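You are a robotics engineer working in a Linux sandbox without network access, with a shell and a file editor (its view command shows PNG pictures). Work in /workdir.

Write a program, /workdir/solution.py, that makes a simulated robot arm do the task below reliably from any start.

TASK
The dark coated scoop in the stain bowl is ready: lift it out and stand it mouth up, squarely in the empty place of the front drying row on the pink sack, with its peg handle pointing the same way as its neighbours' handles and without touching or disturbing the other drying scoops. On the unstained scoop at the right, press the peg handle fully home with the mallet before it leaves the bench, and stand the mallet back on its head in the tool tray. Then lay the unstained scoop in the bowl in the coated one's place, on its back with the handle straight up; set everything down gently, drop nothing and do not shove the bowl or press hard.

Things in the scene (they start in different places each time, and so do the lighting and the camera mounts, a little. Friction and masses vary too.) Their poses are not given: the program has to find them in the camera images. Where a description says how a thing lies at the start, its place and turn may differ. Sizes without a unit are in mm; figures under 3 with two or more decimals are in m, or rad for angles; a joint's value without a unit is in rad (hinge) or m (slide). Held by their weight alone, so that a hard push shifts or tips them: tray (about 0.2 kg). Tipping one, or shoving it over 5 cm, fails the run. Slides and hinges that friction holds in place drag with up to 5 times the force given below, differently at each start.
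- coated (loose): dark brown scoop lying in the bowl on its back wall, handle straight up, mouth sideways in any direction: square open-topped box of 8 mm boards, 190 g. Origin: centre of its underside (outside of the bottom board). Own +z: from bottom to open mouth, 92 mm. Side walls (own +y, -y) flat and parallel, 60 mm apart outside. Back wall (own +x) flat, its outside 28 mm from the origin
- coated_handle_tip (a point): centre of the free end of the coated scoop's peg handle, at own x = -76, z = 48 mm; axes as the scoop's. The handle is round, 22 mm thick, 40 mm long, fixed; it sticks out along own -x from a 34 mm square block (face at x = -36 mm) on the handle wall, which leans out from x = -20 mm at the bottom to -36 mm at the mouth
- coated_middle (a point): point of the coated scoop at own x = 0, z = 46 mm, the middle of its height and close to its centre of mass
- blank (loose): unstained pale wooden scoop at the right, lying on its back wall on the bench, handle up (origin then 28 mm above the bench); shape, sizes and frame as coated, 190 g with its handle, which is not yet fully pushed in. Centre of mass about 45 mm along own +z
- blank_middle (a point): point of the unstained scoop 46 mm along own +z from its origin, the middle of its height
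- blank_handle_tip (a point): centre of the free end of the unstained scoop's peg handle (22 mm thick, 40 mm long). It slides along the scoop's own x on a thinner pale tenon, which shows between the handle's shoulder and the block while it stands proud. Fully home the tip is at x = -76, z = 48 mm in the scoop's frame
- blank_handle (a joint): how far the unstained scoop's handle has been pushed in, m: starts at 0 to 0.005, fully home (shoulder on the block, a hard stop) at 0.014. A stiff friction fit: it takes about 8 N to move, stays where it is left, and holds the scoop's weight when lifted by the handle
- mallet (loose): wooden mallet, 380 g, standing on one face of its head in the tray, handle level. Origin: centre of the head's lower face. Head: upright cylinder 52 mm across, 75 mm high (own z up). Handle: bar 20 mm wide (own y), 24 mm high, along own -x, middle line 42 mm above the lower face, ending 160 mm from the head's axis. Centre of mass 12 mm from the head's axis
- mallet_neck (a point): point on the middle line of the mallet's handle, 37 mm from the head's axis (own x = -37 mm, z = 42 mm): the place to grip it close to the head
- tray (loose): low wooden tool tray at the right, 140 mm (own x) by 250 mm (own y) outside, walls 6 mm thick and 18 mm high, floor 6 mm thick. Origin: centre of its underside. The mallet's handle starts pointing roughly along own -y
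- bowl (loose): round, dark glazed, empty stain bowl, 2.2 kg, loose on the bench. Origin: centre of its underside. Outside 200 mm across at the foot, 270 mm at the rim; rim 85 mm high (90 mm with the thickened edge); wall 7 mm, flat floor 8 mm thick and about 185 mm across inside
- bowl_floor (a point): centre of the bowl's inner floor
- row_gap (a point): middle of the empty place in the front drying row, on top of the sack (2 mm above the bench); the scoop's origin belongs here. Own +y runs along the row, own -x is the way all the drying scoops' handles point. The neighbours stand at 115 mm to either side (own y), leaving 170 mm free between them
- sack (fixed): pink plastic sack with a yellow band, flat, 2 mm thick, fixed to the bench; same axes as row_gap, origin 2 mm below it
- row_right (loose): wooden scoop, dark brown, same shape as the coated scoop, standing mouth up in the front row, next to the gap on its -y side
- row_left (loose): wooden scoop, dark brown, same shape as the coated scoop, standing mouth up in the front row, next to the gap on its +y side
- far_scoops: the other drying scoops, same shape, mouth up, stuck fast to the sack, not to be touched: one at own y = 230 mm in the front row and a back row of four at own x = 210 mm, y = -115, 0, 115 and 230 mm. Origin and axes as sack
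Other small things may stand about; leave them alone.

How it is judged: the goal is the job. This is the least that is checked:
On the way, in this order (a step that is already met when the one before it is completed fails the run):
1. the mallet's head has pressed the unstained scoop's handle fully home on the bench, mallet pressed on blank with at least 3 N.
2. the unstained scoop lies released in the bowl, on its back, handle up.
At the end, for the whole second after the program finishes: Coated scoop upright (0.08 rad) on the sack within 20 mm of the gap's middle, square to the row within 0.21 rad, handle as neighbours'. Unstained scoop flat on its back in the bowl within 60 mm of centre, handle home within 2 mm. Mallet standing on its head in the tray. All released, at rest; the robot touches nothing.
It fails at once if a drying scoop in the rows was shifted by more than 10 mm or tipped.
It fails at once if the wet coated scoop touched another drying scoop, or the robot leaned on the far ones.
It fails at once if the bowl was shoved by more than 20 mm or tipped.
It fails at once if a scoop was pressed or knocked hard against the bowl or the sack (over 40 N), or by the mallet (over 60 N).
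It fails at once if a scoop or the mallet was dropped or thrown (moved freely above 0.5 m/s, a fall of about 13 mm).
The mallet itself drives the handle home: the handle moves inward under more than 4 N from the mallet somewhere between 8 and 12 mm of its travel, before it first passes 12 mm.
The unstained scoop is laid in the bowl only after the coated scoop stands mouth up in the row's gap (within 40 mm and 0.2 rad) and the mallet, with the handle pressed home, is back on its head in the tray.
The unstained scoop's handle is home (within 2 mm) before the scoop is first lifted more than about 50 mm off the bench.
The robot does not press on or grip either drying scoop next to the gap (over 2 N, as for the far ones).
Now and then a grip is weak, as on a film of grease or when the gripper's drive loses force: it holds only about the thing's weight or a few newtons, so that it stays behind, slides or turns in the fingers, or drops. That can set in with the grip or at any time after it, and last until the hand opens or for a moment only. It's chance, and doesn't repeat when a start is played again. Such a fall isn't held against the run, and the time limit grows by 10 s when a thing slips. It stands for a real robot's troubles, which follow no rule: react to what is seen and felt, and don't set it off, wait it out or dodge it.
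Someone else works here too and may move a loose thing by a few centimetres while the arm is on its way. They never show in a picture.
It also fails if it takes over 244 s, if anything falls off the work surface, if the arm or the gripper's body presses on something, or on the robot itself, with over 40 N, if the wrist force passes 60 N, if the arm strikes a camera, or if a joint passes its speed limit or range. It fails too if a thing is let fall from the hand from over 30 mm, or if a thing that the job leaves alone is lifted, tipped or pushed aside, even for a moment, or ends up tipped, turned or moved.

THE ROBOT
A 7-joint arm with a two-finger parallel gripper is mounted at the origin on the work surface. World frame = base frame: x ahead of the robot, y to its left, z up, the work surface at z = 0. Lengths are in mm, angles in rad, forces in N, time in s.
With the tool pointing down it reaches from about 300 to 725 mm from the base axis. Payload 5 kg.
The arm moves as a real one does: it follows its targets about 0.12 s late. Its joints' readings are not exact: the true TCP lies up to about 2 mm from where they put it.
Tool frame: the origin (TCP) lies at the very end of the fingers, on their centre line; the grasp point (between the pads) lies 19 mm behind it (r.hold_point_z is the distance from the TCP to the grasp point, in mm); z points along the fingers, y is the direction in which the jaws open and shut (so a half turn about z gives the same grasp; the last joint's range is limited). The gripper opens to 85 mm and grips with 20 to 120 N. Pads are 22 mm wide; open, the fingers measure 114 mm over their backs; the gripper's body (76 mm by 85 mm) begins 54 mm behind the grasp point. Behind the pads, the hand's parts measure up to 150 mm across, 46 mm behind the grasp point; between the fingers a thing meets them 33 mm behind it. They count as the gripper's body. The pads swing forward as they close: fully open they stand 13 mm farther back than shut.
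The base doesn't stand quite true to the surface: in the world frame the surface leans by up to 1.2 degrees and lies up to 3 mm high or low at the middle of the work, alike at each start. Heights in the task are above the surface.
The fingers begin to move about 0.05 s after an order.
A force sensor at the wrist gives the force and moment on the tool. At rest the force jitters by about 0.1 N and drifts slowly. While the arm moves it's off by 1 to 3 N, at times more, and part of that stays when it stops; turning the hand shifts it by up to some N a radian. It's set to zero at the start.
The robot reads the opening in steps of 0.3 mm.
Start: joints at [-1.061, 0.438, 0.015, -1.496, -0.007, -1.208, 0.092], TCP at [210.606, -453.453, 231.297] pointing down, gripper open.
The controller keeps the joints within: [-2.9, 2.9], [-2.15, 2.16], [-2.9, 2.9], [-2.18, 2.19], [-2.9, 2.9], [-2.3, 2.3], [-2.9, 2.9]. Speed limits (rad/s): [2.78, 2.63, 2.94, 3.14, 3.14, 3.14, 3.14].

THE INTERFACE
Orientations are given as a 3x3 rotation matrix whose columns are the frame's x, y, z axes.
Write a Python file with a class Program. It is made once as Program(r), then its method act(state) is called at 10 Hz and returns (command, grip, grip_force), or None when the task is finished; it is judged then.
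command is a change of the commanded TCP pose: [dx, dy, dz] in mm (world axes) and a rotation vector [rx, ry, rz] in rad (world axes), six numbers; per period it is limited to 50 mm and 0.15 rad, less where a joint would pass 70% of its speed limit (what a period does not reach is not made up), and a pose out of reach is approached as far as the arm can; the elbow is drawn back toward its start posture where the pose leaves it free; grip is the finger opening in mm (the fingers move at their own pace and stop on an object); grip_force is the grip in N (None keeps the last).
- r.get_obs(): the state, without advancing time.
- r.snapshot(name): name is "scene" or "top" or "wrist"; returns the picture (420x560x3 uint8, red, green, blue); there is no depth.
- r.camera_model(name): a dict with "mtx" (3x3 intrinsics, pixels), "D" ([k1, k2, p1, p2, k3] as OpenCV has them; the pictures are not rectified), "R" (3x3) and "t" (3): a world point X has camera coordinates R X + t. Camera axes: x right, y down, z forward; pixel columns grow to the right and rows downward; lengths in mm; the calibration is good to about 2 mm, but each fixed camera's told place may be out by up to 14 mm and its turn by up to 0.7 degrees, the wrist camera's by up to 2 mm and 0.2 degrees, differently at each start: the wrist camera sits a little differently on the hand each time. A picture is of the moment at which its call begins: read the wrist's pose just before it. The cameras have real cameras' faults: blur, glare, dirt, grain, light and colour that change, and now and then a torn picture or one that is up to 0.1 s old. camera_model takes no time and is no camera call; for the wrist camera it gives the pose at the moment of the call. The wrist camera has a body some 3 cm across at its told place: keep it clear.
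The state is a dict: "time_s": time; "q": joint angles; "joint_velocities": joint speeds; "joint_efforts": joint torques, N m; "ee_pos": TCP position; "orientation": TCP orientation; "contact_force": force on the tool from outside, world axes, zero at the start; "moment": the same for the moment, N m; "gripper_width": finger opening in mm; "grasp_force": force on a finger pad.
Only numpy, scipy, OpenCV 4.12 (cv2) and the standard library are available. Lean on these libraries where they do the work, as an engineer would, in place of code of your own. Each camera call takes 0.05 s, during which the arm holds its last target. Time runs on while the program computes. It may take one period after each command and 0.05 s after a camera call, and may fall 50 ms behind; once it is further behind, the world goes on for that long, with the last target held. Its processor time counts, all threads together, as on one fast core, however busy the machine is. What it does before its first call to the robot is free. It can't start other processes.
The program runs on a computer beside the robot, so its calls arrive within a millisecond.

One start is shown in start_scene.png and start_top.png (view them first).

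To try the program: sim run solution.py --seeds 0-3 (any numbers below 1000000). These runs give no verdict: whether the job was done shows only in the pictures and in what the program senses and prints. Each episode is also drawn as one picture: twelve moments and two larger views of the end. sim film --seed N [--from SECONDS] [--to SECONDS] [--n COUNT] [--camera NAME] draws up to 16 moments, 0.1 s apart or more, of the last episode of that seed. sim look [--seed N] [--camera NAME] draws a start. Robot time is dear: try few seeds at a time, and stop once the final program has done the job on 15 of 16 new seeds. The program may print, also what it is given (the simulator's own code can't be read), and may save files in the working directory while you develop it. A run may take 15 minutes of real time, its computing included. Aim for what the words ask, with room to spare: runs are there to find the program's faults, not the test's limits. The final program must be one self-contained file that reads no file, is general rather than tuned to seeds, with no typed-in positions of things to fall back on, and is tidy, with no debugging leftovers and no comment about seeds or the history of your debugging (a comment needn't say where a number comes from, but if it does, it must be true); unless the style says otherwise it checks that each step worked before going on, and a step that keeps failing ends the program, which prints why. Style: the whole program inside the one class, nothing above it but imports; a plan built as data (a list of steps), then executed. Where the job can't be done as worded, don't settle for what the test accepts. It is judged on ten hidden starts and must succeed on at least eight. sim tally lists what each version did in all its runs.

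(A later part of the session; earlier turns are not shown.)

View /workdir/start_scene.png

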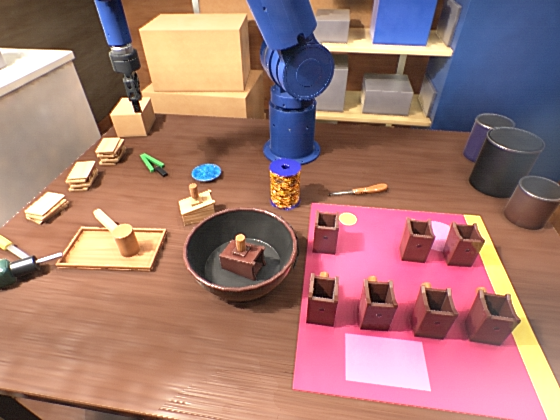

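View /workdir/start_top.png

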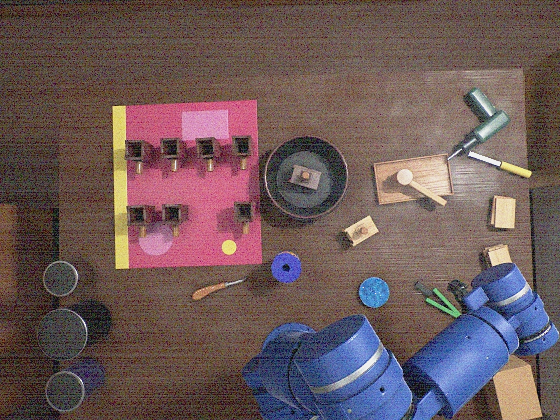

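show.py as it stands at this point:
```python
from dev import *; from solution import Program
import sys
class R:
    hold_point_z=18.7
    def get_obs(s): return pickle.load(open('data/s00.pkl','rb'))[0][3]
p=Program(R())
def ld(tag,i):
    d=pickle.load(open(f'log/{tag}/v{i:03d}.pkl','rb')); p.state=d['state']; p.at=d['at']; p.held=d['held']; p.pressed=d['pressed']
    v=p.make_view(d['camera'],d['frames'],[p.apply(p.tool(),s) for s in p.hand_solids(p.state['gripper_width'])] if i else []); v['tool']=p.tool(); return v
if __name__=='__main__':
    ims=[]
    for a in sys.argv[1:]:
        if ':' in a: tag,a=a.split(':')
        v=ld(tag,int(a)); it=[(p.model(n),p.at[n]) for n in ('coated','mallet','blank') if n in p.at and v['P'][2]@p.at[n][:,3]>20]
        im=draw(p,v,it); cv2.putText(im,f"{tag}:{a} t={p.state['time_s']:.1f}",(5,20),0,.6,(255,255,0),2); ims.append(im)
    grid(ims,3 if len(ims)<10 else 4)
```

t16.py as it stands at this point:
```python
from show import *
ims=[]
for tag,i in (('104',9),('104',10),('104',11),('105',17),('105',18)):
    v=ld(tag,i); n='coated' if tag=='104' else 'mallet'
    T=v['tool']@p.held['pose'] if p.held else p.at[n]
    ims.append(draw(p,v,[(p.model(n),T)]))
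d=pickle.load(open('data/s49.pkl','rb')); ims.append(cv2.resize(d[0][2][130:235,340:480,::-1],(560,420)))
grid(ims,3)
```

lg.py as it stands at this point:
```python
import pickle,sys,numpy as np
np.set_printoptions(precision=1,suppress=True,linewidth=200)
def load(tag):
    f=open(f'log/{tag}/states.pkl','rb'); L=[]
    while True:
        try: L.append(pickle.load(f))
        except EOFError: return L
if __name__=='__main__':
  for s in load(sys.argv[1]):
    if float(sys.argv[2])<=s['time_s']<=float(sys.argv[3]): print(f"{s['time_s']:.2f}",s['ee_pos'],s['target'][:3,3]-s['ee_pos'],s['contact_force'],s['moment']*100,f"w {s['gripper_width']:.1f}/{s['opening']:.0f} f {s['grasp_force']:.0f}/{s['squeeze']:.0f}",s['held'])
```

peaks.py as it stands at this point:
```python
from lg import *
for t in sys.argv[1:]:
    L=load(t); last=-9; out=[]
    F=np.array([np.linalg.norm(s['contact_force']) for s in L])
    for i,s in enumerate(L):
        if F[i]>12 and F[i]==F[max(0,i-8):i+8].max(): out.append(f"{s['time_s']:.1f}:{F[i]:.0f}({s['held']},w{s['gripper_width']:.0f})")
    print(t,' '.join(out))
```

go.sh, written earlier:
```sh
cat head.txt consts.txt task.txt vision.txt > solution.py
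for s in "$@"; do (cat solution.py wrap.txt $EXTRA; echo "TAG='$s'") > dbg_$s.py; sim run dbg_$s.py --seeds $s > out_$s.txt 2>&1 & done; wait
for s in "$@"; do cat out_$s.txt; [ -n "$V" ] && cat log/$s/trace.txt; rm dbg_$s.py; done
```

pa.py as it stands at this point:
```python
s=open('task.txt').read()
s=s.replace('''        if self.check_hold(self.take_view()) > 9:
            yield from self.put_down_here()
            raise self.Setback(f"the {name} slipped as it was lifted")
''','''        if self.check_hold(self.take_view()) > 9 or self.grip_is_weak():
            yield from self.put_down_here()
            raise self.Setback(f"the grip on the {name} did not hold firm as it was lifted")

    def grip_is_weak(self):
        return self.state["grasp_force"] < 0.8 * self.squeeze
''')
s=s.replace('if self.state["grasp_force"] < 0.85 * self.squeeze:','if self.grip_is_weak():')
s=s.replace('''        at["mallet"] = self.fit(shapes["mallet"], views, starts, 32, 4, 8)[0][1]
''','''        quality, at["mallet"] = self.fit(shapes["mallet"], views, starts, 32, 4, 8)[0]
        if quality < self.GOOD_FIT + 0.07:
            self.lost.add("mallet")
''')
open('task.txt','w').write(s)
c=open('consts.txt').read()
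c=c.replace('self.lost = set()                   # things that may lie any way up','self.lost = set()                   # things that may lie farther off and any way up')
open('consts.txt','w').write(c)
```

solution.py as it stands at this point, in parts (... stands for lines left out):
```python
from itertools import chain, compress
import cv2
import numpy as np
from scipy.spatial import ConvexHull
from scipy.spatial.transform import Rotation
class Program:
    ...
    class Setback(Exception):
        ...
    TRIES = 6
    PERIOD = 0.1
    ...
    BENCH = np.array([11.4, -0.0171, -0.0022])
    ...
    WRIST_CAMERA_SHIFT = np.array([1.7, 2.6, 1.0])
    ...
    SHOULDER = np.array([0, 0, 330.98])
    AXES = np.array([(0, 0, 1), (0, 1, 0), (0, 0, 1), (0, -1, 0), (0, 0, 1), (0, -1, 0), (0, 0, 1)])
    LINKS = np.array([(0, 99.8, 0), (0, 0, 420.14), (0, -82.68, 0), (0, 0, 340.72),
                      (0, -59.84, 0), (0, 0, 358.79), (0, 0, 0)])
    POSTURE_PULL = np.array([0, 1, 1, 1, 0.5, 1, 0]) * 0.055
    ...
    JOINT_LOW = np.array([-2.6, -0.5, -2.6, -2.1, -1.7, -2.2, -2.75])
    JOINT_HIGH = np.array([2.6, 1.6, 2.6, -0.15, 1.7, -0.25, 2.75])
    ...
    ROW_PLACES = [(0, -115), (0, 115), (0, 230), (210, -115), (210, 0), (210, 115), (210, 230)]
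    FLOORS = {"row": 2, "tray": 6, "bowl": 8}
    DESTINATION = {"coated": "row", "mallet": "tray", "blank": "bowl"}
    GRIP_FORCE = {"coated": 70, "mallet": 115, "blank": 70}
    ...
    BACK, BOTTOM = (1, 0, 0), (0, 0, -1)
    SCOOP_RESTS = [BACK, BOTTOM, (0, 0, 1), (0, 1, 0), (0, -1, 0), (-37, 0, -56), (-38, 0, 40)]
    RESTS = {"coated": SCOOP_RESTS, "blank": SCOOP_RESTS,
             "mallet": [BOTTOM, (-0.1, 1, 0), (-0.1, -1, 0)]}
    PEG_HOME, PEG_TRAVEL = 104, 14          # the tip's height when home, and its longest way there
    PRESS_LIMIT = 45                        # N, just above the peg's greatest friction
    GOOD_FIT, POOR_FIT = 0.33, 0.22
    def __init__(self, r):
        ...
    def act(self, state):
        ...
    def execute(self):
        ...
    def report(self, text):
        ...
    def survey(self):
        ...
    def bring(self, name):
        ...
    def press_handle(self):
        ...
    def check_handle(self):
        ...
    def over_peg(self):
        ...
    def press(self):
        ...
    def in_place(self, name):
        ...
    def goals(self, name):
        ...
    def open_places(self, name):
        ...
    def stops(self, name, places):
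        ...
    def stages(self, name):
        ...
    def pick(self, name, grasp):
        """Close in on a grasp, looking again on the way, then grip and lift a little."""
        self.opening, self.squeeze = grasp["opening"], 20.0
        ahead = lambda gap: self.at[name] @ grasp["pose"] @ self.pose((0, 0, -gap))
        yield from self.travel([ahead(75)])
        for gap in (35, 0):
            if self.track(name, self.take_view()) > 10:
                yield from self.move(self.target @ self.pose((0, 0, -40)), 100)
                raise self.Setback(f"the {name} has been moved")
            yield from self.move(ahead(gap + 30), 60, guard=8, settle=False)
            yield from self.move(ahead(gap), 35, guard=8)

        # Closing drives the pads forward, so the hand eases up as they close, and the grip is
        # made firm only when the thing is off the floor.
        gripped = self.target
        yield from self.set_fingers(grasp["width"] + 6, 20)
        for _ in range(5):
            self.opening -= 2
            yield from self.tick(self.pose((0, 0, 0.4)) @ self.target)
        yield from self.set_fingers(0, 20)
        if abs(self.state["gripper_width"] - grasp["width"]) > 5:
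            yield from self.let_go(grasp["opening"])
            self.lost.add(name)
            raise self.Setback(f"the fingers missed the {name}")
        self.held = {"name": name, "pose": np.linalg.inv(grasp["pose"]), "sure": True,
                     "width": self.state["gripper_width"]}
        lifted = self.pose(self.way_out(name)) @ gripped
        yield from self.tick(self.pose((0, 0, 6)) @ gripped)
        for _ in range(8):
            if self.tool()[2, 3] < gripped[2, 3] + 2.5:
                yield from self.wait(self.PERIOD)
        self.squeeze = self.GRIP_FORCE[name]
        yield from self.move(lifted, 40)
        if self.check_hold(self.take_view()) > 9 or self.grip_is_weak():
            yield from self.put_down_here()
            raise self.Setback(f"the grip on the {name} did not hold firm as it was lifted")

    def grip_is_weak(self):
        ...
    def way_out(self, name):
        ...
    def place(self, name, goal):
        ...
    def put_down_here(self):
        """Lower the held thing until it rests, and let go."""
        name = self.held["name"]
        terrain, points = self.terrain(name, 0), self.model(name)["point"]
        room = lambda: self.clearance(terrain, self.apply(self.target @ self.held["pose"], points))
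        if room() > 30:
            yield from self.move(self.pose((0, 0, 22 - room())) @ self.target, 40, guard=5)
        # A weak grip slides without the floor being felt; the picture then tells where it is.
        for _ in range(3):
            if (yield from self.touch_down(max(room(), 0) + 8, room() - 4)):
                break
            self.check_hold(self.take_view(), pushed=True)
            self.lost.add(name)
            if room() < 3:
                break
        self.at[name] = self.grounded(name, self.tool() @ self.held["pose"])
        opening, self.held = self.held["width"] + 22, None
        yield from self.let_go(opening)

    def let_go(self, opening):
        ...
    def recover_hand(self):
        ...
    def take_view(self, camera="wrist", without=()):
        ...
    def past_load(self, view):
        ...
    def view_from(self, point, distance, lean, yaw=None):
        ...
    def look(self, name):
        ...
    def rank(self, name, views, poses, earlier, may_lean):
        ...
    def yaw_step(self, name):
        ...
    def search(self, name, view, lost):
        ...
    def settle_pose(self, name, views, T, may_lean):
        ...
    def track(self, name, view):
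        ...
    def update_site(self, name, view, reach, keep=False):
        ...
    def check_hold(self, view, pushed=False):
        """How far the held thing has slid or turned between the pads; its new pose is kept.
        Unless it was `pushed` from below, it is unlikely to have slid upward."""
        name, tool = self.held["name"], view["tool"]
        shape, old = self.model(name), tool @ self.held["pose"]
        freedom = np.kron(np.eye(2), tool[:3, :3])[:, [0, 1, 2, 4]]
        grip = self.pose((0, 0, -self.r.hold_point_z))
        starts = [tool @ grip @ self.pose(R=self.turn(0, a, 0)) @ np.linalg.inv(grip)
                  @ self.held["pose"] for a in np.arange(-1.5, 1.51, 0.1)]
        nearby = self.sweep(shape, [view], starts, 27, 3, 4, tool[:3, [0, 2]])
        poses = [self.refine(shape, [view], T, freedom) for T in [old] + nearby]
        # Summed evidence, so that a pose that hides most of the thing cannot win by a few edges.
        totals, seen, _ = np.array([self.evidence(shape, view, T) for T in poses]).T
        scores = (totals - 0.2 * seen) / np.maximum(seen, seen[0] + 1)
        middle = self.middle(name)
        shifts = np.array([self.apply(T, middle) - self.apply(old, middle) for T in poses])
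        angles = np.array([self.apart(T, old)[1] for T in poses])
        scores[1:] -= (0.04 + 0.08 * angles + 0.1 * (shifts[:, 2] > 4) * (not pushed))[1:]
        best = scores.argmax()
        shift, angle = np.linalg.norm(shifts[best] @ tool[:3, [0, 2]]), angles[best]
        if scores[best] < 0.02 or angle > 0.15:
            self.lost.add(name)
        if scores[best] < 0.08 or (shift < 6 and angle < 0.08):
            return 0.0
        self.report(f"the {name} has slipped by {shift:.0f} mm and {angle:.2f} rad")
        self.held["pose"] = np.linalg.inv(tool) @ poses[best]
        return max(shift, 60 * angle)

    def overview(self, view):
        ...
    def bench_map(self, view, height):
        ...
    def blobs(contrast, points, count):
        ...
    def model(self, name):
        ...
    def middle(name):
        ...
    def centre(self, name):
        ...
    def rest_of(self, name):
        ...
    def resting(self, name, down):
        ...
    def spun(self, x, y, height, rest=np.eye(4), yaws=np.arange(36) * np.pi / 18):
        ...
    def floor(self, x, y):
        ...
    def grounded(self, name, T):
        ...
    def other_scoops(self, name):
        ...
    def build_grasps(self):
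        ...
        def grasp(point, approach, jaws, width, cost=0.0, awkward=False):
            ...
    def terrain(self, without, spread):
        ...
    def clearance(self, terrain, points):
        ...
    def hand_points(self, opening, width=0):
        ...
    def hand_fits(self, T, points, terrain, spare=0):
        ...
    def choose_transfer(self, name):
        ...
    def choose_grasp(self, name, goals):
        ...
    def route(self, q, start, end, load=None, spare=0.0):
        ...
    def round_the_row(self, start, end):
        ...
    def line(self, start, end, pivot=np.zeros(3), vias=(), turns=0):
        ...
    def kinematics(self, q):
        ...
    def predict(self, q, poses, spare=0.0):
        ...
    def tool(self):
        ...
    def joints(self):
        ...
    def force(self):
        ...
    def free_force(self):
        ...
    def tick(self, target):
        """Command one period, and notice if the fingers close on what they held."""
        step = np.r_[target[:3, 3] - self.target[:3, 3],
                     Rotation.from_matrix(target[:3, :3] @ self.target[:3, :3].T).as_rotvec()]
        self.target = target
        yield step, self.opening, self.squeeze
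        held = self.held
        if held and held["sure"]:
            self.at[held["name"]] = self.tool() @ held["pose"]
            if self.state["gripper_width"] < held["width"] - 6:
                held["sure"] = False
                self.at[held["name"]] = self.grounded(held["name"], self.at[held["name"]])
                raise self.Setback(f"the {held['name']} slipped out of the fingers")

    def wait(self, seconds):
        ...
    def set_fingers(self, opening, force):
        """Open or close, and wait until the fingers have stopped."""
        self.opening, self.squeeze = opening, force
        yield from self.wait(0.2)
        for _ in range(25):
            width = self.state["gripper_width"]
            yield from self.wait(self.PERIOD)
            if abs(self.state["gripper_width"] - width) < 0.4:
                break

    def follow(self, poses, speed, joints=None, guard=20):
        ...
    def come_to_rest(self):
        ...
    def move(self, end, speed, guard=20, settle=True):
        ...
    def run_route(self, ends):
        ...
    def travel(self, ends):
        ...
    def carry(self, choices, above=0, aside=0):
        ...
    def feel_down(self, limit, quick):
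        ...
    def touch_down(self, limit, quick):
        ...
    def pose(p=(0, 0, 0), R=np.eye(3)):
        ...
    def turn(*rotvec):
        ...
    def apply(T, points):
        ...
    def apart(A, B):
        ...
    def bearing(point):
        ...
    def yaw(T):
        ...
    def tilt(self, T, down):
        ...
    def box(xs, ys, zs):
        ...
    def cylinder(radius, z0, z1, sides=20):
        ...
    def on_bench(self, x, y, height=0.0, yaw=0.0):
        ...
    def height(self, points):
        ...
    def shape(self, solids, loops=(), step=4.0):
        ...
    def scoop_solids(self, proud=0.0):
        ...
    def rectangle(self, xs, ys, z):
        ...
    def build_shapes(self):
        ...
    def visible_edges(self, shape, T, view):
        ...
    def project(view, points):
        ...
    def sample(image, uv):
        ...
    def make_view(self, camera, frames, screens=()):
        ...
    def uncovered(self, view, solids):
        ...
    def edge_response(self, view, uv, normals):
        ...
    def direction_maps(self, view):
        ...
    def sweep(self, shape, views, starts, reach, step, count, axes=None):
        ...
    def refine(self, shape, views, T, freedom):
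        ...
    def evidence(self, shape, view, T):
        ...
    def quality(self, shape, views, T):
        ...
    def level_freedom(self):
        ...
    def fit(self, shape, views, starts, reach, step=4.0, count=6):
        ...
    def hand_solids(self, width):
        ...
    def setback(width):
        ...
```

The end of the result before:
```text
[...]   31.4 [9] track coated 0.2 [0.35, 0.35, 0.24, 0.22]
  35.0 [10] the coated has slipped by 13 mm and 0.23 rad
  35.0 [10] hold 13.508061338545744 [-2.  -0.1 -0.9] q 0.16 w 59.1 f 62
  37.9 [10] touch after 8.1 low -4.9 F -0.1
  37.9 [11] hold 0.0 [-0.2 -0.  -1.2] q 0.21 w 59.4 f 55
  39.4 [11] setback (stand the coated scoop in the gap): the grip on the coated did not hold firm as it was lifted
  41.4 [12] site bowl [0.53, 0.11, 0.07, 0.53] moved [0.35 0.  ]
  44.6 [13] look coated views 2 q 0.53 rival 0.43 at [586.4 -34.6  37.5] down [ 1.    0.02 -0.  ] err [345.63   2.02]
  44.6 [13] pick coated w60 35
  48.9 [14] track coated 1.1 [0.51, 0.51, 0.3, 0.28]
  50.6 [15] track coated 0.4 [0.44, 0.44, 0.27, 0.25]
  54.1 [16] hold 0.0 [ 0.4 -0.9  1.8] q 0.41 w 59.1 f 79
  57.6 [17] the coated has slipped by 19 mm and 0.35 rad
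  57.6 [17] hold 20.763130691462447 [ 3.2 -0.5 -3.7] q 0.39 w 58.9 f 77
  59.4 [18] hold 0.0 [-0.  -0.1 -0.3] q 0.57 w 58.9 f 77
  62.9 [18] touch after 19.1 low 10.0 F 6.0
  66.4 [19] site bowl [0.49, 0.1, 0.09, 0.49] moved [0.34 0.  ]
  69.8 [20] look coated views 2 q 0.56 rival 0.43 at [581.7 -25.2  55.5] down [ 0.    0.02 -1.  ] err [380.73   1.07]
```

```bash
cd /workdir && export OMP_NUM_THREADS=1 && cat > t16.py <<'E'
from show import *
ims=[]
for a in sys.argv[1:]:
    tag,i=a.split(':'); v=ld(tag,int(i)); n=p.held['name']; T0=v['tool']@p.held['pose']; p.lost=set()
    d=p.check_hold(v); T=v['tool']@p.held['pose']
    im=cv2.resize(v['image'][...,::-1].astype(np.uint8),None,fx=2,fy=2,interpolation=cv2.INTER_CUBIC)
    for X,c in ((T0,(0,200,0)),(T,(0,0,255))):
        for u in (p.project(v,p.visible_edges(p.model(n),X,v)[0])+.5)*2-.5: cv2.circle(im,tuple(np.clip(np.round(u),-9999,9999).astype(int)),2,c,-1)
    im=im[200:800,280:840]; cv2.putText(im,f"{a} {d:.0f}",(5,20),0,.6,(255,255,0),2); ims.append(im)
grid(ims,3)
E
python3 t16.py 312:31 312:32 329:10 329:14 329:15 104:10 104:11 104:16 104:17; python3 lg.py 329 33 36 | cut -d']' -f1,3,4,5;  python3 lg.py 104 54 58 | cut -d']' -f1,3,4,5
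```

View /workdir/m.png

```text
 121.3 s  the blank has slipped by 9 mm and 0.18 rad
  34.2 s  the coated has slipped by 11 mm and 0.15 rad
  51.4 s  the coated has slipped by 12 mm and 0.29 rad
  35.0 s  the coated has slipped by 13 mm and 0.23 rad
  57.6 s  the coated has slipped by 19 mm and 0.35 rad
33.06 [594.7 -76.8  42.9] [ 0.7  1.8 11.1] [ 94.6 -56.3  17.3] w 59.7/56 f 22/20 None
33.16 [594.2 -77.3  42.8] [ 1.  -0.3  1.7] [-25.2  -0.7  -4.6] w 59.7/0 f 22/20 None
33.26 [593.6 -77.2  42.7] [ 1.  -0.2  1.9] [-24.9  -3.   -6.3] w 59.7/0 f 22/20 None
33.36 [593.1 -77.2  42.7] [1.4 0.2 1.6] [-26.1   1.5  -4.2] w 59.7/0 f 22/20 None
33.46 [592.9 -77.2  43.6] [ 1.1  0.5 -0.9] [-42.2  38.7  -0.2] w 59.7/0 f 22/20 coated
33.56 [593.  -77.3  46.6] [ 0.4  1.  -0.1] [-40.1  38.    1.6] w 59.7/0 f 22/20 coated
33.66 [593.5 -77.7  49.1] [ 0.7 -0.4 -1. ] [-44.2  42.6  -1.8] w 59.4/0 f 52/70 coated
33.76 [593.2 -77.2  50.8] [ 1.2  0.1 -1.7] [-45.8  42.9  -0.7] w 59.4/0 f 52/70 coated
33.86 [593.2 -76.9  53.7] [ 0.7  0.1 -1.7] [-44.   43.8   1.8] w 59.4/0 f 51/70 coated
33.96 [594.2 -77.6  56.8] [ 0.7  0.2 -2.1] [-46.9  44.5  -1.3] w 59.1/0 f 76/70 coated
34.06 [594.2 -77.7  57.6] [ 0.7  0.3 -1.7] [-45.4  42.9  -0.5] w 59.1/0 f 76/70 coated
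34.16 [594.  -77.7  57.5] [ 0.4  0.2 -1.6] [-46.6  44.4  -0.6] w 59.1/0 f 76/70 coated
34.48 [593.8 -77.8  57.5] [ 0.4  0.3 -1.6] [-46.9  45.   -0.8] w 59.1/0 f 76/70 coated
34.58 [593.8 -77.8  57.5] [ 0.3  0.3 -1.7] [-45.4  45.8  -0.3] w 59.1/0 f 76/70 coated
34.68 [593.8 -77.7  57.5] [ 0.3  0.4 -1.5] [-46.   44.8  -0.4] w 59.1/0 f 76/70 coated
34.78 [593.8 -77.6  57.5] [ 0.4  0.3 -1.6] [-45.   45.7   0.3] w 59.1/0 f 76/70 coated
34.88 [593.7 -77.8  57.4] [ 0.3  0.6 -1.5] [-44.6  45.1   0.6] w 59.1/0 f 76/70 coated
34.98 [593.2 -78.3  56.7] [ 0.2  0.2 -1.4] [-45.8  45.9   0.3] w 59.1/0 f 76/70 coated
35.08 [593.2 -78.2  55.8] [-0.9  0.2  8.6] [ 59.1 -47.2  13.9] w 59.1/0 f 77/70 coated
35.18 [593.7 -78.3  55.6] [-1.9  0.4 13. ] [124.  -89.5  29.1] w 59.1/0 f 77/70 coated
35.28 [593.8 -78.3  55.6] [-1.5 -1.4 12.5] [ 84.7 -93.6   2.2] w 59.1/0 f 78/70 coated
35.38 [594.  -78.1  55.7] [-1.  -1.5 11.2] [ 69.9 -85.7  -4.1] w 59.1/0 f 78/70 coated
35.48 [594.  -78.   55.6] [ 1.2 -0.   0.7] [-29.5  26.9  -1.4] w 64.8/82 f 0/20 None
35.58 [593.6 -78.5  55.4] [1.  0.1 0.3] [-30.6  29.5  -1.8] w 78.6/82 f 0/20 None
35.68 [593.5 -78.8  55.3] [0.6 0.2 0.1] [-30.   29.7  -0.3] w 81.5/82 f 0/20 None
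35.78 [593.5 -78.7  55.3] [0.5 0.  0.1] [-30.4  29.   -1.3] w 81.5/82 f 0/20 None
35.88 [593.6 -78.2  55.5] [ 0.6 -0.4  0.2] [-30.9  29.4  -2.1] w 81.5/82 f 0/20 None
35.98 [592.3 -77.   55.9] [ 1.   0.3 -0.3] [-32.   29.7   0.2] w 81.5/82 f 0/20 None
54.06 [585.4 -51.6  55.7] [ 0.2 -0.1 -1.7] [-62.6  -3.9  -0. ] w 59.1/0 f 79/70 coated
54.49 [586.3 -52.   56.2] [ 0.3  0.  -1.2] [-55.3  -2.2   0.9] w 59.7/0 f 32/70 coated
54.59 [585.3 -51.7  56.7] [ 0.6 -0.4 -1.3] [-56.1  -3.3   0.9] w 59.7/0 f 32/70 coated
54.69 [585.4 -51.5  58.9] [ 0.3  0.1 -1.5] [-53.7  -4.    1.3] w 59.7/0 f 31/70 coated
54.79 [585.8 -51.8  61.9] [-0.9  0.6 -1.9] [-60.7  -3.7   2.1] w 58.9/0 f 76/70 coated
54.89 [586.8 -52.2  65.1] [ 0.2  0.5 -3. ] [-63.7  -4.9  -0.1] w 58.9/0 f 76/70 coated
54.99 [588.6 -52.   67.8] [ 0.4 -0.7 -2.4] [-65.6  -9.7  -4.9] w 58.9/0 f 76/70 coated
55.09 [587.5 -50.7  69.6] [ 0.2  0.3 -1.1] [-58.9  -0.1   1.4] w 58.9/0 f 77/70 coated
55.19 [586.9 -50.7  73.4] [-1.  -0.7 -1.8] [-53.2   2.    1.4] w 58.9/0 f 76/70 coated
55.29 [586.6 -50.1  79.7] [-1.  -0.4 -2.9] [-41.7   4.3   1. ] w 58.9/0 f 76/70 coated
55.39 [586.3 -48.7  86.9] [ 0.5 -0.9 -2.4] [-30.4   9.5   1.5] w 58.9/0 f 76/70 coated
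55.49 [586.4 -46.9  92.8] [-0.6 -1.5 -2.1] [-19.3  11.7  -0.1] w 58.9/0 f 76/70 coated
55.59 [586.  -45.   96.8] [ 0.9 -0.9 -1.1] [-9.5 13.5  1.2] w 58.9/0 f 76/70 coated
55.69 [585.3 -43.1  99.8] [ 0.4 -2.  -1.3] [-0.2 17.2 -0.3] w 58.9/0 f 76/70 coated
55.79 [585.9 -40.8 105.8] [ 0.2 -1.3  0.7] [11.3 18.3 -0.4] w 58.9/0 f 76/70 coated
55.89 [586.7 -38.2 110.6] [-0.8 -0.8 -0.5] [20.6 21.6  1. ] w 58.9/0 f 76/70 coated
55.99 [586.3 -35.9 112. ] [ 0.3 -0.9 -0.2] [31.4 24.8  0.2] w 58.9/0 f 76/70 coated
56.09 [585.3 -33.6 111.9] [-0.1  0.5 -1.8] [40.6 27.7 -0.9] w 58.9/0 f 76/70 coated
56.19 [583.5 -31.4 110.2] [ 1.7 -0.1 -0.2] [47.9 27.2 -0.9] w 58.9/0 f 76/70 coated
56.29 [582.3 -28.7 107.3] [-0.2 -0.6 -1. ] [58.4 33.  -1.2] w 58.9/0 f 76/70 coated
56.39 [582.3 -26.  105. ] [-1.1  0.5 -1.8] [67.3 30.3 -0.6] w 58.9/0 f 77/70 coated
56.49 [582.4 -23.2 101.4] [-1.   1.  -1.6] [76.4 32.2 -0.4] w 58.9/0 f 77/70 coated
56.59 [582.1 -21.6  97.9] [ 0.7  0.3 -1.5] [80.7 33.1  0.6] w 58.9/0 f 77/70 coated
56.69 [582.2 -21.3  96.2] [ 0.1  0.4 -1.7] [85.9 34.7  0.7] w 58.9/0 f 77/70 coated
56.79 [582.9 -22.7  96.6] [-0.1 -1.1 -1.6] [77.8 33.  -3.6] w 58.9/0 f 77/70 coated
56.89 [584.  -23.4  97.8] [ 0.1  0.9 -1.4] [82.2 32.   0.1] w 58.9/0 f 77/70 coated
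56.99 [584.6 -25.1  98.4] [ 0.3  0.3 -0.7] [76.7 30.  -2.5] w 58.9/0 f 77/70 coated
57.09 [584.4 -25.   96.1] [ 0.4 -0.1 -0.8] [79.6 30.7 -0.8] w 58.9/0 f 77/70 coated
57.19 [584.2 -24.1  93.7] [-0.1 -0.1 -1.8] [83.2 32.9 -0.7] w 58.9/0 f 77/70 coated
57.29 [584.3 -23.8  92.7] [-0.2  0.  -1.6] [80.9 31.1 -1.6] w 58.9/0 f 77/70 coated
57.39 [584.4 -24.   92.2] [ 0.2 -0.3 -1.4] [81.4 30.3  0.3] w 58.9/0 f 77/70 coated
57.49 [583.2 -25.1  91.2] [ 0.2 -0.6 -1.8] [81.1 31.9 -1.5] w 58.9/0 f 77/70 coated
57.59 [582.1 -25.9  90.2] [-0.1 -0.4 -1.4] [81.7 33.9 -2.4] w 58.9/0 f 77/70 coated
57.97 [582.8 -25.   92.3] [-0.1 -0.6 -2. ] [81.2 31.8 -1.1] w 58.9/0 f 77/70 coated
```

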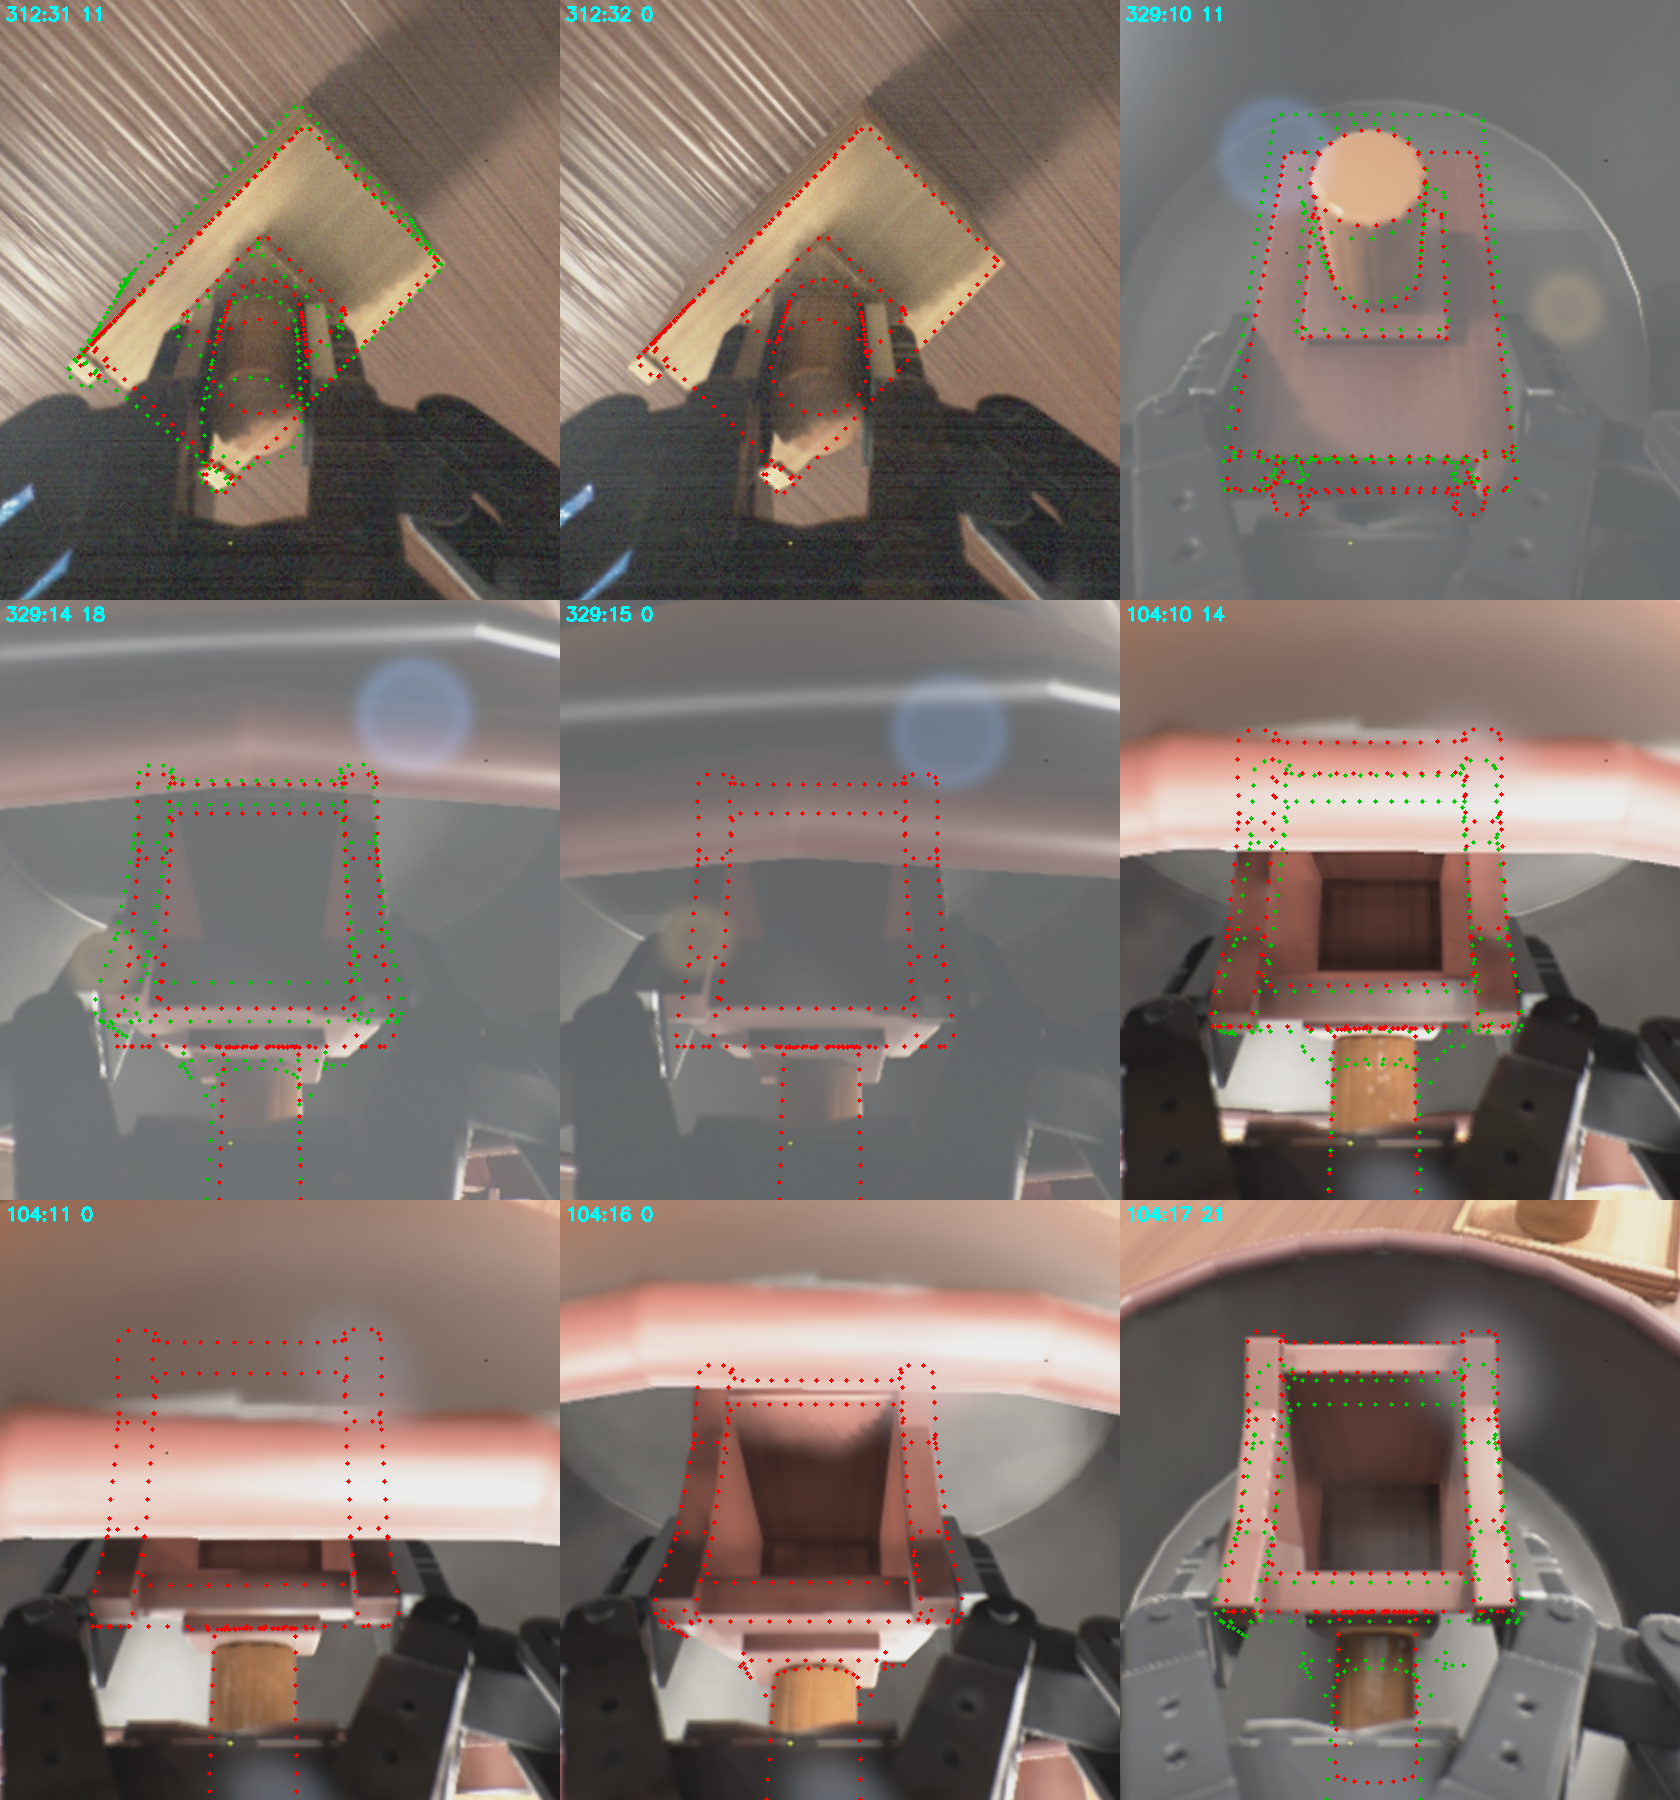

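```bash
cd /workdir && export OMP_NUM_THREADS=1 && cat > t17.py <<'E'
from show import *
from lg import load
import glob
def gain(self,view):
        name, tool = self.held["name"], view["tool"]
        shape, old = self.model(name), tool @ self.held["pose"]
        freedom = np.kron(np.eye(2), tool[:3, :3])[:, [0, 1, 2, 4]]
        grip = self.pose((0, 0, -self.r.hold_point_z))
        starts = [tool @ grip @ self.pose(R=self.turn(0, a, 0)) @ np.linalg.inv(grip)
                  @ self.held["pose"] for a in np.arange(-1.5, 1.51, 0.1)]
        nearby = self.sweep(shape, [view], starts, 27, 3, 4, tool[:3, [0, 2]])
        poses = [self.refine(shape, [view], T, freedom) for T in [old] + nearby]
        totals, seen, _ = np.array([self.evidence(shape, view, T) for T in poses]).T
        scores = (totals - 0.2 * seen) / np.maximum(seen, seen[0] + 1)
        middle = self.middle(name)
        shifts = np.array([self.apply(T, middle) - self.apply(old, middle) for T in poses])
        angles = np.array([self.apart(T, old)[1] for T in poses])
        s=scores.copy(); s[1:] -= (0.08 * angles + 0.1 * (shifts[:, 2] > 4))[1:]
        far=(np.linalg.norm(shifts@tool[:3,[0,2]],axis=1)>6)|(angles>.08)
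        b=np.argmax(np.where(far,s,-9))
        return scores[0],s[b]-s[0],np.linalg.norm(shifts[b]),angles[b],b
for tag in sys.argv[1:]:
    L=load(tag); last=0; lo={}
    for f in sorted(glob.glob(f'log/{tag}/v*.pkl')):
        i=int(f[-7:-4]); d=pickle.load(open(f,'rb')); t=d['state']['time_s']
        if d['held']:
            v=ld(tag,i); F=[a['grasp_force']/a['squeeze'] for k,a in enumerate(L) if last<a['time_s']<=t+.01 and a['held'] and a['squeeze']>30 and L[k-1]['squeeze']>30]
            g=gain(p,v); m=min(F+[d['state']['grasp_force']/(115 if d['held']['name']=='mallet' else 70)])
            lo.setdefault(round(d['held']['width']/10),[]).append(round(m,2))
            if g[1]>0.0 or m<.95: print(tag,i,d['held']['name'],round(d['held']['width']),'minF %.2f'%m,'s0 %.2f gain %.2f shift %.0f ang %.2f idx %d'%g)
        last=t
    print(tag,lo)
E
python3 t17.py 312 329 104 307 > o0.txt & python3 t17.py 100 101 102 103 > o1.txt & python3 t17.py 105 106 107 2 > o2.txt &  python3 t17.py 3 4 5 > o3.txt; wait; cat o0.txt o1.txt o2.txt o3.txt
```

```text
312 31 blank 21 minF 0.98 s0 0.19 gain 0.11 shift 9 ang 0.18 idx 2
312 37 blank 21 minF 0.98 s0 0.18 gain 0.10 shift 5 ang 0.19 idx 1
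312 43 blank 21 minF 0.98 s0 0.18 gain 0.11 shift 5 ang 0.19 idx 1
312 49 blank 21 minF 0.98 s0 0.17 gain 0.11 shift 5 ang 0.19 idx 1
312 55 blank 21 minF 0.98 s0 0.18 gain 0.12 shift 9 ang 0.18 idx 2
312 61 blank 21 minF 0.98 s0 0.18 gain 0.10 shift 5 ang 0.18 idx 1
312 {2: [0.98, 0.98, 0.98, 0.98, 0.98, 0.98, 0.98, 0.98, 0.98, 0.98, 0.98, 0.98, 0.98, 0.98], 6: [1.12, 1.12, 1.07, 1.07], 5: [1.04, 1.04, 1.04, 1.04]}
329 10 coated 60 minF 0.73 s0 0.17 gain 0.07 shift 11 ang 0.15 idx 2
329 14 coated 60 minF 1.13 s0 0.10 gain 0.05 shift 12 ang 0.29 idx 2
329 20 coated 60 minF 1.12 s0 0.12 gain 0.02 shift 12 ang 0.18 idx 1
329 25 coated 60 minF 0.12 s0 0.13 gain 0.18 shift 15 ang 0.00 idx 1
329 26 coated 60 minF 0.12 s0 0.13 gain -0.02 shift 9 ang 0.01 idx 1
329 {2: [0.98, 0.98, 0.98, 0.98], 6: [0.73, 1.13, 1.13, 1.12, 1.12, 0.12, 0.12, 1.07, 1.07], 5: [1.04, 1.04, 1.04, 1.04]}
104 10 coated 60 minF 0.88 s0 -0.04 gain 0.17 shift 13 ang 0.23 idx 2
104 11 coated 60 minF 0.79 s0 0.02 gain -0.13 shift 30 ang 0.61 idx 4
104 17 coated 60 minF 0.44 s0 0.23 gain 0.07 shift 19 ang 0.35 idx 2
104 {2: [0.98, 0.98, 0.98, 0.98], 6: [0.88, 0.79, 1.13, 0.44, 1.09, 1.08, 1.07], 5: [1.04, 1.04, 1.04, 1.04]}
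307 {6: [1.13, 1.13, 1.13, 1.13], 5: [1.04, 1.04, 1.04, 1.04], 2: [0.98, 0.98]}
100 10 coated 60 minF 1.12 s0 0.13 gain 0.01 shift 10 ang 0.17 idx 1
100 {2: [0.98, 0.98, 0.98, 0.98], 6: [1.12, 1.12, 1.13, 1.13], 5: [1.04, 1.04, 1.04, 1.04]}
101 {6: [1.12, 1.12, 1.13, 1.13], 5: [1.04, 1.04, 1.04, 1.04], 2: [0.98, 0.98]}
102 16 coated 60 minF 0.44 s0 0.08 gain -0.04 shift 6 ang 0.03 idx 3
102 17 coated 60 minF 0.44 s0 0.20 gain -0.09 shift 1 ang 0.09 idx 4
102 {2: [0.98, 0.98, 0.98, 0.98], 6: [1.12, 1.12, 0.44, 0.44], 5: [1.04, 1.04, 1.04, 1.04]}
103 5 coated 22 minF 0.13 s0 0.27 gain 0.03 shift 21 ang 0.08 idx 1
103 6 coated 22 minF 0.16 s0 0.41 gain -0.11 shift 6 ang 0.02 idx 1
103 11 coated 21 minF 0.48 s0 0.40 gain -0.07 shift 6 ang 0.18 idx 2
103 12 coated 21 minF 0.48 s0 0.33 gain -0.05 shift 6 ang 0.18 idx 2
103 {2: [0.13, 0.16, 0.48, 0.48, 0.98, 0.98], 6: [1.12, 1.12, 1.13, 1.13], 5: [1.04, 1.04, 1.04, 1.04]}
105 17 mallet 52 minF 0.05 s0 0.14 gain -0.08 shift 33 ang 1.50 idx 2
105 18 mallet 52 minF 0.06 s0 0.12 gain 0.23 shift 26 ang 0.01 idx 2
105 {6: [1.12, 1.12, 1.13, 1.13], 5: [0.05, 0.06, 1.04, 1.04, 1.04], 2: [0.98, 0.98]}
106 10 coated 60 minF 1.12 s0 0.13 gain 0.02 shift 11 ang 0.16 idx 1
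106 {2: [0.98, 0.98, 0.98, 0.98], 6: [1.12, 1.12, 1.13, 1.13], 5: [1.04, 1.04, 1.04, 1.04]}
107 5 coated 60 minF 1.12 s0 0.12 gain 0.00 shift 8 ang 0.20 idx 1
107 17 mallet 52 minF 1.04 s0 0.37 gain 0.03 shift 8 ang 0.05 idx 3
107 {6: [1.12, 1.12, 1.07, 1.07], 5: [1.04, 1.04, 1.04, 1.04], 2: [0.98, 0.98]}
2 11 coated 60 minF 1.07 s0 0.05 gain 0.10 shift 10 ang 0.13 idx 4
2 24 mallet 52 minF 0.78 s0 0.47 gain -0.13 shift 13 ang 0.03 idx 2
2 25 mallet 52 minF 0.77 s0 0.53 gain -0.11 shift 7 ang 0.01 idx 1
2 26 mallet 52 minF 0.77 s0 0.20 gain -0.08 shift 8 ang 0.01 idx 3
2 {2: [0.97, 0.98, 0.98, 0.98], 6: [1.07, 1.07, 1.15, 1.13, 1.13], 5: [1.03, 0.78, 0.77, 0.77, 1.03, 1.04, 1.04, 1.04]}
3 {6: [1.07, 1.07, 1.08, 1.08], 5: [1.04, 1.04, 1.04, 1.04, 1.04], 2: [0.98, 0.98]}
4 10 coated 60 minF 0.17 s0 0.31 gain 0.01 shift 9 ang 0.01 idx 1
4 35 blank 21 minF 0.98 s0 0.35 gain 0.00 shift 3 ang 0.19 idx 1
4 {2: [0.98, 0.98, 0.98, 0.98], 6: [0.17, 1.07, 1.07, 1.08, 1.08], 5: [1.0, 1.04, 1.04, 1.04]}
5 10 coated 60 minF 1.05 s0 0.07 gain 0.10 shift 13 ang 0.17 idx 1
5 11 coated 60 minF 1.07 s0 0.36 gain 0.01 shift 9 ang 0.13 idx 4
5 25 mallet 52 minF 1.04 s0 0.22 gain 0.01 shift 8 ang 0.01 idx 2
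5 {2: [0.98, 0.98, 0.98, 0.98], 6: [1.05, 1.07, 1.08, 1.08], 5: [1.04, 1.04, 1.04, 1.04]}
```

```bash
cd /workdir && export OMP_NUM_THREADS=1 && cat > pa.py <<'E'
s=open('task.txt').read()
def rep(a,b):
    global s
    assert s.count(a)==1,a
    s=s.replace(a,b)
rep('''"sure": True,
                     "width": self.state["gripper_width"]}''','''"sure": True,
                     "width": self.state["gripper_width"], "faltered": False}''')
rep('''        yield from self.move(lifted, 40)
        if self.check_hold(self.take_view()) > 9 or self.grip_is_weak():
''','''        yield from self.wait(0.2)
        self.held["faltered"] = False
        yield from self.move(lifted, 40)
        if self.check_hold(self.take_view()) > 9 or self.held["faltered"]:
''')
rep('< 0.8 * self.squeeze','< 0.9 * self.squeeze')
rep('''            self.at[held["name"]] = self.tool() @ held["pose"]
''','''            self.at[held["name"]] = self.tool() @ held["pose"]
            held["faltered"] |= self.grip_is_weak()
''')
rep('"""Command one period, and notice if the fingers close on what they held."""','"""Command one period, and notice if the grip weakens or the fingers close on nothing."""')
rep('''        scores[1:] -= (0.04 + 0.08 * angles + 0.1 * (shifts[:, 2] > 4) * (not pushed))[1:]
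''','''        doubt = 0.04 if pushed or self.held["faltered"] else 0.16
        scores[1:] -= (doubt + 0.08 * angles + 0.1 * (shifts[:, 2] > 4) * (not pushed))[1:]
''')
rep('''        Unless it was `pushed` from below, it is unlikely to have slid upward."""''','''        A slip is unlikely while the grip has felt firm, and more so an upward one, unless the
        thing was `pushed` from below."""''')
rep('''            if room() < 3:
                break''','''            if room() < 3 and self.grip_is_weak():
                break''')
rep('''        if scores[best] < 0.02 or angle > 0.15:
''','''        if angle > 0.15 or (scores[best] < 0.02 and self.held["faltered"]):
''')
open('task.txt','w').write(s)
E
python3 pa.py; bash go.sh 312 346 356 330; python3 peaks.py 312 346 356 330
```

```text
seed 312: ran (133.47 s, 5.47 s of it while the program computed)
  peaks (forces smoothed over 0.04 s; joint_speed as a share of its limit): {'wrist_N': 21.22, 'joint_speed': 0.42}; upsets: ['blank was moved 31 mm at 28.1 s']
  printed:
       6.1 s  done: survey the bench
      64.7 s  done: stand the coated scoop in the gap
      97.1 s  the peg went in 11.7 mm and stopped at 24 N
      98.0 s  done: press the handle with the mallet
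     109.4 s  done: stand the mallet in the tray
     112.0 s  done: see that the handle is home
     131.9 s  done: lay the unstained scoop in the bowl
seed 312 drawn, picture: /workdir/pics/film_116_312.png
1 run
seed 346: ran (124.21 s, 4.91 s of it while the program computed)
  peaks (forces smoothed over 0.04 s; joint_speed as a share of its limit): {'wrist_N': 20.22, 'joint_speed': 0.46}; upsets: ['blank was moved 34 mm at 2.6 s']
  printed:
       6.2 s  done: survey the bench
      53.5 s  done: stand the coated scoop in the gap
      90.2 s  the peg went in 11.5 mm and stopped at 23 N
      91.3 s  done: press the handle with the mallet
     101.7 s  done: stand the mallet in the tray
     104.0 s  done: see that the handle is home
     122.6 s  done: lay the unstained scoop in the bowl
seed 346 drawn, picture: /workdir/pics/film_117_346.png
1 run
seed 356: ran (137.24 s, 5.69 s of it while the program computed)
  peaks (forces smoothed over 0.04 s; joint_speed as a share of its limit): {'wrist_N': 19.52, 'joint_speed': 0.43}
  printed:
       6.6 s  done: survey the bench
      43.1 s  setback (stand the coated scoop in the gap): the grip on the coated did not hold firm as it was lifted
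      55.9 s  setback (stand the coated scoop in the gap): the grip on the coated did not hold firm as it was lifted
      77.0 s  done: stand the coated scoop in the gap
     103.8 s  the peg went in 10.8 mm and stopped at 22 N
     104.8 s  done: press the handle with the mallet
     114.5 s  done: stand the mallet in the tray
     116.4 s  done: see that the handle is home
     135.7 s  done: lay the unstained scoop in the bowl
seed 356 drawn, picture: /workdir/pics/film_118_356.png
1 run
seed 330: ran (128.55 s, 6.45 s of it while the program computed)
  peaks (forces smoothed over 0.04 s; joint_speed as a share of its limit): {'wrist_N': 21.56, 'joint_speed': 0.46}
  printed:
       7.4 s  done: survey the bench
      66.8 s  done: stand the coated scoop in the gap
      94.3 s  the peg went in 9.5 mm and stopped at 22 N
      95.3 s  done: press the handle with the mallet
     104.3 s  done: stand the mallet in the tray
     106.6 s  done: see that the handle is home
     127.0 s  done: lay the unstained scoop in the bowl
seed 330 drawn, picture: /workdir/pics/film_115_330.png
1 run
312 33.3:18(None,w60) 97.1:21(mallet,w50)
346 90.2:20(mallet,w50)
356 36.9:13(None,w60) 49.8:13(None,w60) 63.5:14(coated,w60) 87.4:16(None,w52) 103.8:20(mallet,w50) 123.5:15(None,w21)
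330 25.2:16(coated,w20) 43.2:16(coated,w59) 94.3:19(mallet,w50) 114.3:21(None,w21)
```

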